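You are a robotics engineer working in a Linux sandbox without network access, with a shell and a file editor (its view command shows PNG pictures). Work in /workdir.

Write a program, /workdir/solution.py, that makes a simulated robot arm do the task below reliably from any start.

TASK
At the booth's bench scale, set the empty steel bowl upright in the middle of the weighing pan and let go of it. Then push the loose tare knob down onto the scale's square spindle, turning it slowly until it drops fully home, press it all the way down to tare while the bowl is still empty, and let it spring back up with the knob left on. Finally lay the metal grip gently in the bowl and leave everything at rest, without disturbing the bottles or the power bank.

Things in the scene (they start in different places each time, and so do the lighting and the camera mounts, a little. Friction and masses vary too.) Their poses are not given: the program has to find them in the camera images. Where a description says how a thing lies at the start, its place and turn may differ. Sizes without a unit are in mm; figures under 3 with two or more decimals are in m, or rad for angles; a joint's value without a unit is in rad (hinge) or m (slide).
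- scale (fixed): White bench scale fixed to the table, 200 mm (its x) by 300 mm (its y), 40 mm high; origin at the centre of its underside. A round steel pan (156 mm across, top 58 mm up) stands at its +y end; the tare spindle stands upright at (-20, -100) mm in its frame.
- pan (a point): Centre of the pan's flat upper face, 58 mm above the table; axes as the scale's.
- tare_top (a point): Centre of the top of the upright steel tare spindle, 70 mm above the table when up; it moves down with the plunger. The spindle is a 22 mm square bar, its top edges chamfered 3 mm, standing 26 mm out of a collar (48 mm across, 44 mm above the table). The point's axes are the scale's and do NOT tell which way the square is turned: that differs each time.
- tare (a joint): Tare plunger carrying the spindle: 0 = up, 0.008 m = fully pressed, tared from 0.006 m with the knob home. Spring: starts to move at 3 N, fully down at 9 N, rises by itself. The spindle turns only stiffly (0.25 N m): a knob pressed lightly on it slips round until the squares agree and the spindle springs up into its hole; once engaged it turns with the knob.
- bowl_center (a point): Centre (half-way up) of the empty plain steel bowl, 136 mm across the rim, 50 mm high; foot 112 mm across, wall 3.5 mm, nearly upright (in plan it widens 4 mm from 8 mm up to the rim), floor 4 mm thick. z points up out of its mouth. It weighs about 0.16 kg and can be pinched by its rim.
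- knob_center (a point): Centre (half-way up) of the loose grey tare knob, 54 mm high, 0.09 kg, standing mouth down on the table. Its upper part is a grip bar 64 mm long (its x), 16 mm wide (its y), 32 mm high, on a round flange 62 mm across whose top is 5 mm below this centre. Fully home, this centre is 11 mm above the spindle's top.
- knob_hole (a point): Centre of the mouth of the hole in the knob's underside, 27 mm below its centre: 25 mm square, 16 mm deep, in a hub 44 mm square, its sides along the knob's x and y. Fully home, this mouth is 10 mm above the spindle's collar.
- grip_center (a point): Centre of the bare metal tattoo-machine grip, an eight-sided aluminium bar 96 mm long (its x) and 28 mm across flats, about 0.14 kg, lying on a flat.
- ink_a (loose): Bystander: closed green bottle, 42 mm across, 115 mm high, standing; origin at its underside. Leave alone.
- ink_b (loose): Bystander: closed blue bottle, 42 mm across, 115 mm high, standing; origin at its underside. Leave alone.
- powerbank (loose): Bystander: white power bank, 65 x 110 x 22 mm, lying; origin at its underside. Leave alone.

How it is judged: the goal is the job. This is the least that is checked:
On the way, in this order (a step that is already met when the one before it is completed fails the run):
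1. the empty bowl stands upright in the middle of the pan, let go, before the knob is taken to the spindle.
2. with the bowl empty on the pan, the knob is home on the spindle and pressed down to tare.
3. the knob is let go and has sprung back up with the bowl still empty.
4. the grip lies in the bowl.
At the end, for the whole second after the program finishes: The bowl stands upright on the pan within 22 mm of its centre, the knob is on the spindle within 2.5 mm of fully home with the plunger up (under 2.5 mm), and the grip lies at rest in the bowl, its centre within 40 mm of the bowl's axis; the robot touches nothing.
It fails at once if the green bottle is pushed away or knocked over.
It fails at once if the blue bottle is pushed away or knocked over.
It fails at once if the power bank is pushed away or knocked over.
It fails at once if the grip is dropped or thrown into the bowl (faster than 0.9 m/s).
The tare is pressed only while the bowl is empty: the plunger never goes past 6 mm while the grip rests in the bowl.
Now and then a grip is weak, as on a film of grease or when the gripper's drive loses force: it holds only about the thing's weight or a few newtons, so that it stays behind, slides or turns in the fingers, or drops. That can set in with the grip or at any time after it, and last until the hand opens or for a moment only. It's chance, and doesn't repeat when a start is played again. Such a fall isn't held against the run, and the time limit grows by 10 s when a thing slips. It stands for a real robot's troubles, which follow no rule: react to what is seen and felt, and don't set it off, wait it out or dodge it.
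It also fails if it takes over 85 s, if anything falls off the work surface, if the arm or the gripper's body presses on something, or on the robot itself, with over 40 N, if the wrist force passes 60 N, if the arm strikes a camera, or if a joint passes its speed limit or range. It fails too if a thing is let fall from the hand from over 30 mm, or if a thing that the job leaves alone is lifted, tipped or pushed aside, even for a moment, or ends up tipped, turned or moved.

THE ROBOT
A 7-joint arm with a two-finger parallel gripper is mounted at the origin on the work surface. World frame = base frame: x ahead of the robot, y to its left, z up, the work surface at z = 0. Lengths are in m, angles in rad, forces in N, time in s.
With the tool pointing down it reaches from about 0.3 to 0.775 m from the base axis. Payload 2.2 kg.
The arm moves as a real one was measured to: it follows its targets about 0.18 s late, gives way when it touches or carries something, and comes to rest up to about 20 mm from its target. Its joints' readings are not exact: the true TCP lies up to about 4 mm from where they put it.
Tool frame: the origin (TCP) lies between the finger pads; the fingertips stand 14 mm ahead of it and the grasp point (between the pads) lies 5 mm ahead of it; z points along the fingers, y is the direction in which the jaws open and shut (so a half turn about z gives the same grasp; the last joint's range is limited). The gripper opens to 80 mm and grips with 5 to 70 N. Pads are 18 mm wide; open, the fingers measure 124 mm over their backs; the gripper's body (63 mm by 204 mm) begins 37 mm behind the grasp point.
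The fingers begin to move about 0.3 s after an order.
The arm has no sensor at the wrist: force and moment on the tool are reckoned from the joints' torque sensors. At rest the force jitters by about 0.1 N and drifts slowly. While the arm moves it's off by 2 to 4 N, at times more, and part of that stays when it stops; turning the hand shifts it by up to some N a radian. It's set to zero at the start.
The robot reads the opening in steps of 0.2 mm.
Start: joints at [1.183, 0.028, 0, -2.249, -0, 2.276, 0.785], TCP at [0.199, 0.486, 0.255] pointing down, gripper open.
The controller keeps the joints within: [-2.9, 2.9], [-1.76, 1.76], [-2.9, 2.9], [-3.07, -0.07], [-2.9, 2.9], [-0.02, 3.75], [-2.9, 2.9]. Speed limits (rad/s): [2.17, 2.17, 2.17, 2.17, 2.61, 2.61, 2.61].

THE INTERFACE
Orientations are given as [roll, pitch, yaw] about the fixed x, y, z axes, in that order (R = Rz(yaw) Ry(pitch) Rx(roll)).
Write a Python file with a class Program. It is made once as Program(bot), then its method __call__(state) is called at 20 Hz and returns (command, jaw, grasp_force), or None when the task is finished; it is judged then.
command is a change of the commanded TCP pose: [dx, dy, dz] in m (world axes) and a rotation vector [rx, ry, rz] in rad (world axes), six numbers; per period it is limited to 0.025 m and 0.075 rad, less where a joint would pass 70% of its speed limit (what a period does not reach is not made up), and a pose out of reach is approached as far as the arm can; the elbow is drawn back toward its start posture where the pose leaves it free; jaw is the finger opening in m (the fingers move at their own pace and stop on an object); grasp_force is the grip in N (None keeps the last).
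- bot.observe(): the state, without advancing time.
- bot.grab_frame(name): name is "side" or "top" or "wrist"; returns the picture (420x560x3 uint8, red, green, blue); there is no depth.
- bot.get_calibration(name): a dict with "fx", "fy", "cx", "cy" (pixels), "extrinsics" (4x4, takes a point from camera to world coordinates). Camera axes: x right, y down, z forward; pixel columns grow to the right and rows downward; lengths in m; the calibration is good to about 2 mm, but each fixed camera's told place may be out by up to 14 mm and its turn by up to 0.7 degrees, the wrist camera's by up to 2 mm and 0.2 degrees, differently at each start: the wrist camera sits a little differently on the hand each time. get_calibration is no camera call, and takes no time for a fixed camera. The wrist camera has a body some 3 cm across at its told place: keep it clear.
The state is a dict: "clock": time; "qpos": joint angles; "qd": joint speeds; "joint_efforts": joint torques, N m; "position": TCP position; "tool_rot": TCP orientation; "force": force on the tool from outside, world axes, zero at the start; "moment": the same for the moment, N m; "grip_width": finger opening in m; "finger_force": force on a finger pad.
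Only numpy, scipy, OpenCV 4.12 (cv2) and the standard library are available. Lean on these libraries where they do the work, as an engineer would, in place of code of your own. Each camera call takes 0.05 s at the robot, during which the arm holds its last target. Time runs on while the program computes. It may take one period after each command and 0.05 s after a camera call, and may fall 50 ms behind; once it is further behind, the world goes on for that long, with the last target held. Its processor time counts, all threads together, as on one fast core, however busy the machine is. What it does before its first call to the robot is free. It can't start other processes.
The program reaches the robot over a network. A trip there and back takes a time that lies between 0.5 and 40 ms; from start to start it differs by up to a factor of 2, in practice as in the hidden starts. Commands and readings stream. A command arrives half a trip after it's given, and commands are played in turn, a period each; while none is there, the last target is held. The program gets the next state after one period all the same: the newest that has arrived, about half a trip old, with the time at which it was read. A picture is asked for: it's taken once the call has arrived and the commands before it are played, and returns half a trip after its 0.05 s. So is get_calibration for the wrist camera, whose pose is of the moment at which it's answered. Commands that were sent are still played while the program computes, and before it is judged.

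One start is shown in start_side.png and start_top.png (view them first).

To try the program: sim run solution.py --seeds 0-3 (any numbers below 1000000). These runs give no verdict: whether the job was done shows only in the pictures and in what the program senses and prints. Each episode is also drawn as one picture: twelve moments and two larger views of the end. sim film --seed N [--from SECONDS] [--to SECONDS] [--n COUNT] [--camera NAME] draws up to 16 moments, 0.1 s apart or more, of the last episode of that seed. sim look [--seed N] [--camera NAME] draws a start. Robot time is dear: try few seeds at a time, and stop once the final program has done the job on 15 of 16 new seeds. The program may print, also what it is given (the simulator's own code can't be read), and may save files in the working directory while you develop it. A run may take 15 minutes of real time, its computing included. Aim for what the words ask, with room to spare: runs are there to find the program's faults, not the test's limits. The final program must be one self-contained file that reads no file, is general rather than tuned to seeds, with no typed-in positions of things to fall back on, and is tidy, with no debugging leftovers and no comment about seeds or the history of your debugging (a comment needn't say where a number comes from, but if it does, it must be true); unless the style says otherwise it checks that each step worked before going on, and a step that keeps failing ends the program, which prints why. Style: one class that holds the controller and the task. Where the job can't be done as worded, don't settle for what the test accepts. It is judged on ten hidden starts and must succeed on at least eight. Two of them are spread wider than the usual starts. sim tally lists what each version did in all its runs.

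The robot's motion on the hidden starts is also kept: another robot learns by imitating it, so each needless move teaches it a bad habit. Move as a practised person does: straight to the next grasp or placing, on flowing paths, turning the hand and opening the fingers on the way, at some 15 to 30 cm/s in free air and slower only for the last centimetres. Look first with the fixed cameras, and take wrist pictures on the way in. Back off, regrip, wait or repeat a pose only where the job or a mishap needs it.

View /workdir/start_side.png

View /workdir/start_top.png

```bash
cd /workdir; ls -la; sim --help; sim run --help; sim film --help; sim look --help; nproc; python3 -c "import cv2,scipy,numpy;print(cv2.__version__,scipy.__version__,numpy.__version__)"; python3 -c "import matplotlib"
```

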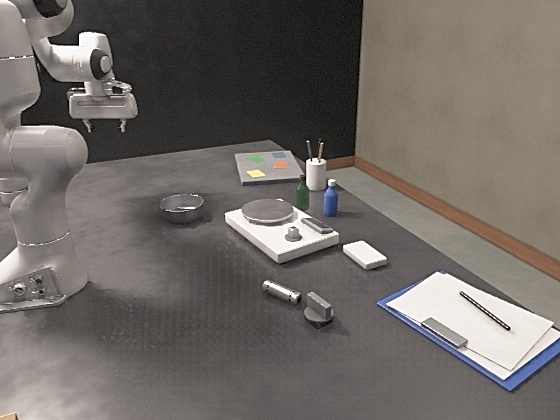

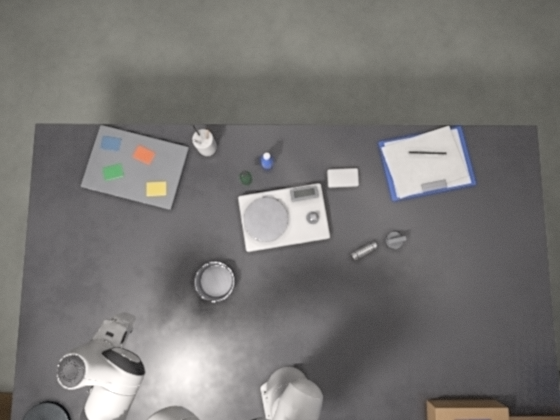

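```text
total 604
drwxr-xr-x  3 agent agent   4096 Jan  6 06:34 .
drwxr-xr-x 23 root  root    4096 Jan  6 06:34 ..
drwxr-xr-x  2 agent agent   4096 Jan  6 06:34 pics
-rw-r--r--  1 agent agent 334193 Jan  1  1970 start_side.png
-rw-r--r--  1 agent agent 269398 Jan  1  1970 start_top.png
usage: sim [-h] {run,look,film,tally} ...

positional arguments:
  {run,look,film,tally}

options:
  -h, --help            show this help message and exit
usage: sim run [-h] [--seeds SEEDS] [--film] program

positional arguments:
  program

options:
  -h, --help     show this help message and exit
  --seeds SEEDS
  --film
usage: sim film [-h] [--seed SEED] [--from START] [--to STOP] [--n N]
                [--camera CAMERA]

options:
  -h, --help       show this help message and exit
  --seed SEED
  --from START
  --to STOP
  --n N
  --camera CAMERA
usage: sim look [-h] [--seed SEED] [--camera CAMERA]

options:
  -h, --help       show this help message and exit
  --seed SEED
  --camera CAMERA
4
4.12.0 1.16.1 2.3.5
Traceback (most recent call last):
  File "<string>", line 1, in <module>
    import matplotlib
ModuleNotFoundError: No module named 'matplotlib'
```

```bash
cd /workdir; ls pics; for s in 0 1; do sim look --seed $s; done; sim look --seed 0 --camera wrist; ls pics; sim tally
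```

```text
picture: /workdir/pics/look_1.png
picture: /workdir/pics/look_2.png
picture: /workdir/pics/look_3.png
look_1.png
look_2.png
look_3.png
no runs yet
```

View /workdir/pics/look_1.png

View /workdir/pics/look_3.png

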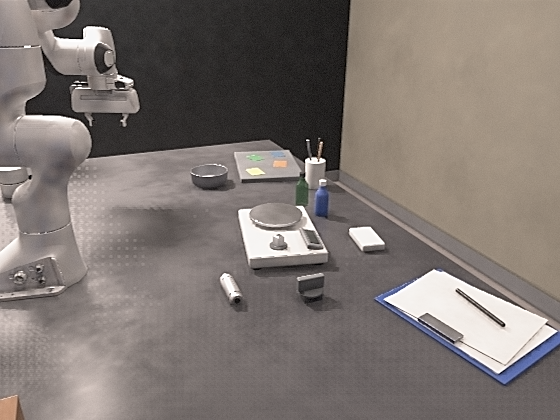

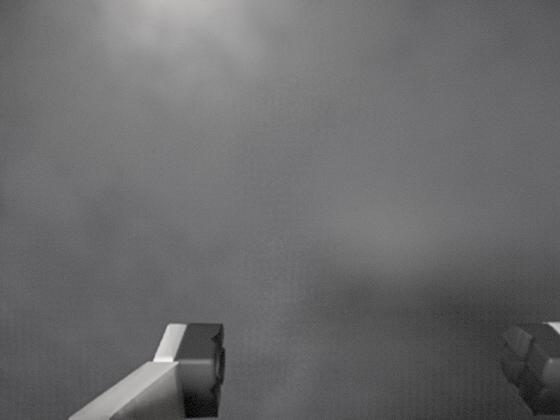

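```bash
cd /workdir; mkdir -p data; cat > probe0.py <<'E'
import numpy as np, pickle, os, time
class Program:
    def __init__(s, bot):
        s.bot=bot
    def __call__(s, st):
        b=s.bot
        d={'state':st}
        for n in ('side','top','wrist'):
            d[n]=b.grab_frame(n); d[n+'_cal']=b.get_calibration(n)
        k=len([f for f in os.listdir('data') if f.startswith('start')])
        pickle.dump(d,open(f'data/start_{k}_{os.getpid()}.pkl','wb'))
        np.set_printoptions(precision=4,suppress=True)
        print(k,os.getpid(), os.getcwd())
        if k==0:
            print(st)
            for n in ('side','top','wrist'): print(d[n+'_cal'])
        return None
E
time sim run probe0.py --seeds 0-1; ls data
```

```text
seed 0: ran (1.49 s)
  peaks (forces smoothed over 0.04 s; joint_speed as a share of its limit): {'wrist_N': 0.03, 'joint_speed': 0.0}
  printed:
    1 1047 /workdir
seed 1: ran (1.48 s)
  peaks (forces smoothed over 0.04 s; joint_speed as a share of its limit): {'wrist_N': 0.03, 'joint_speed': 0.0}
  printed:
    0 1048 /workdir
    {'clock': 0.0, 'qpos': array([ 1.1829,  0.0324,  0.0001, -2.2493,  0.    ,  2.2766,  0.7854]), 'qd': array([-0.0021,  0.0001,  0.0023,  0.0022,  0.0015,  0.0018,  0.0012]), 'joint_efforts': array([ -0.0032, -29.9737,   0.0314,  21.4683,   0.479 ,   2.4475,
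             0.0288]), 'position': array([0.1983, 0.4855, 0.2521]), 'tool_rot': array([-3.1416,  0.0051,  1.183 ]), 'force': array([0., 0., 0.]), 'moment': array([ 0.0036, -0.0083,  0.0024]), 'finger_force': 0.0, 'grip_width': 0.08058499999999999}
    {'fx': 471.212256835263, 'fy': 471.212256835263, 'cx': 283.0068577203684, 'cy': 208.3659907354652, 'extrinsics': array([[ 0.9067, -0.1975,  0.3727,  0.101 ],
           [-0.4209, -0.3671,  0.8295, -1.1062],
           [-0.027 , -0.909 , -0.416 ,  0.624 ],
           [ 0.    ,  0.    ,  0.    ,  1.    ]])}
    {'fx': 390.6942976725211, 'fy': 390.6942976725211, 'cx': 281.351287798521, 'cy': 210.64153917692843, 'extrinsics': array([[-0.0198, -0.992 ,  0.125 ,  0.4213],
           [-0.9998,  0.0208,  0.0067,  0.0247],
           [-0.0092, -0.1248, -0.9921,  1.4299],
           [ 0.    ,  0.    ,  0.    ,  1.    ]])}
    {'fx': 384.40601942294256, 'fy': 384.40601942294256, 'cx': 274.8909793425728, 'cy': 208.19846947965922, 'extrinsics': array([[ 0.9252, -0.3568, -0.129 ,  0.2041],
           [-0.3794, -0.8698, -0.3155,  0.5626],
           [ 0.0004,  0.3409, -0.9401,  0.3299],
           [ 0.    ,  0.    ,  0.    ,  1.    ]])}
2 run
start_0_1048.pkl
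start_1_1047.pkl

real	0m3.365s
user	0m0.030s
sys	0m0.012s
```

```bash
cd /workdir; rm data/*; cat > probe0.py <<'E'
import numpy as np, pickle
class Program:
    def __init__(s, bot):
        s.bot=bot
    def __call__(s, st):
        b=s.bot
        d={'state':st}
        for n in ('side','top','wrist'):
            d[n]=b.grab_frame(n); d[n+'_cal']=b.get_calibration(n)
        k='%d'%(abs(d['top_cal']['extrinsics'][0,3])*1e7)
        pickle.dump(d,open(f'data/tmp_{k}.pkl','wb'))
        print('ID',k)
        return None
E
sim run probe0.py --seeds 0-23 > p0.log; python3 - <<'E'
import re,os,pickle,cv2,numpy as np
t=open('p0.log').read()
for s,k in re.findall(r'seed (\d+):.*?ID (\d+)',t,re.S):
    os.rename(f'data/tmp_{k}.pkl',f'data/start_{s}.pkl')
D=[pickle.load(open(f'data/start_{s}.pkl','rb')) for s in range(24)]
for h in range(2):
  ims=[cv2.resize(d['top'][110:340,130:450,::-1],None,fx=1.5,fy=1.5,interpolation=cv2.INTER_CUBIC) for d in D[h*12:h*12+12]]
  cv2.imwrite(f'pics/tops{h}.png',np.vstack([np.hstack(ims[i*4:i*4+4]) for i in range(3)]))
  ims=[cv2.resize(d['side'][140:370,130:450,::-1],None,fx=1.5,fy=1.5,interpolation=cv2.INTER_CUBIC) for d in D[h*12:h*12+12]]
  cv2.imwrite(f'pics/sides{h}.png',np.vstack([np.hstack(ims[i*4:i*4+4]) for i in range(3)]))
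np.set_printoptions(precision=4,suppress=True)
for d in D[:8]:
  print([ (round(d[n+'_cal']['fx'],1),round(d[n+'_cal']['cx'],1),d[n+'_cal']['extrinsics'][:3,3]) for n in ('side','top','wrist')], d['state']['position'])
E
```

View /workdir/pics/tops0.png

View /workdir/pics/tops1.png

View /workdir/pics/sides0.png

```text
[(471.2, 283.0, array([ 0.1013, -1.1196,  0.6086])), (390.7, 281.4, array([0.4487, 0.0111, 1.4152])), (384.4, 274.9, array([0.2041, 0.5626, 0.3299]))] [0.1983 0.4855 0.2521]
[(471.2, 283.0, array([ 0.101 , -1.1062,  0.624 ])), (390.7, 281.4, array([0.4213, 0.0247, 1.4299])), (384.4, 274.9, array([0.2041, 0.5626, 0.3299]))] [0.1983 0.4855 0.2521]
[(471.2, 283.0, array([ 0.0995, -1.0973,  0.6472])), (390.7, 281.4, array([0.4397, 0.0378, 1.4442])), (384.4, 274.9, array([0.2041, 0.5626, 0.3299]))] [0.1983 0.4855 0.2521]
[(471.2, 283.0, array([ 0.0806, -1.0881,  0.6131])), (390.7, 281.4, array([0.4518, 0.0215, 1.4434])), (384.4, 274.9, array([0.2041, 0.5626, 0.3299]))] [0.1983 0.4855 0.2521]
[(471.2, 283.0, array([ 0.1163, -1.136 ,  0.6388])), (390.7, 281.4, array([0.424 , 0.0104, 1.4298])), (384.4, 274.9, array([0.2041, 0.5626, 0.3299]))] [0.1983 0.4855 0.2521]
[(471.2, 283.0, array([ 0.0797, -1.1102,  0.6339])), (390.7, 281.4, array([0.4354, 0.0339, 1.4198])), (384.4, 274.9, array([0.2041, 0.5626, 0.3299]))] [0.1983 0.4855 0.2521]
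[(471.2, 283.0, array([ 0.0981, -1.1116,  0.6282])), (390.7, 281.4, array([0.459 , 0.0099, 1.428 ])), (384.4, 274.9, array([0.2041, 0.5626, 0.3299]))] [0.1983 0.4855 0.2521]
[(471.2, 283.0, array([ 0.0809, -1.1195,  0.634 ])), (390.7, 281.4, array([0.416, 0.011, 1.416])), (384.4, 274.9, array([0.2041, 0.5626, 0.3299]))] [0.1983 0.4855 0.2521]
```

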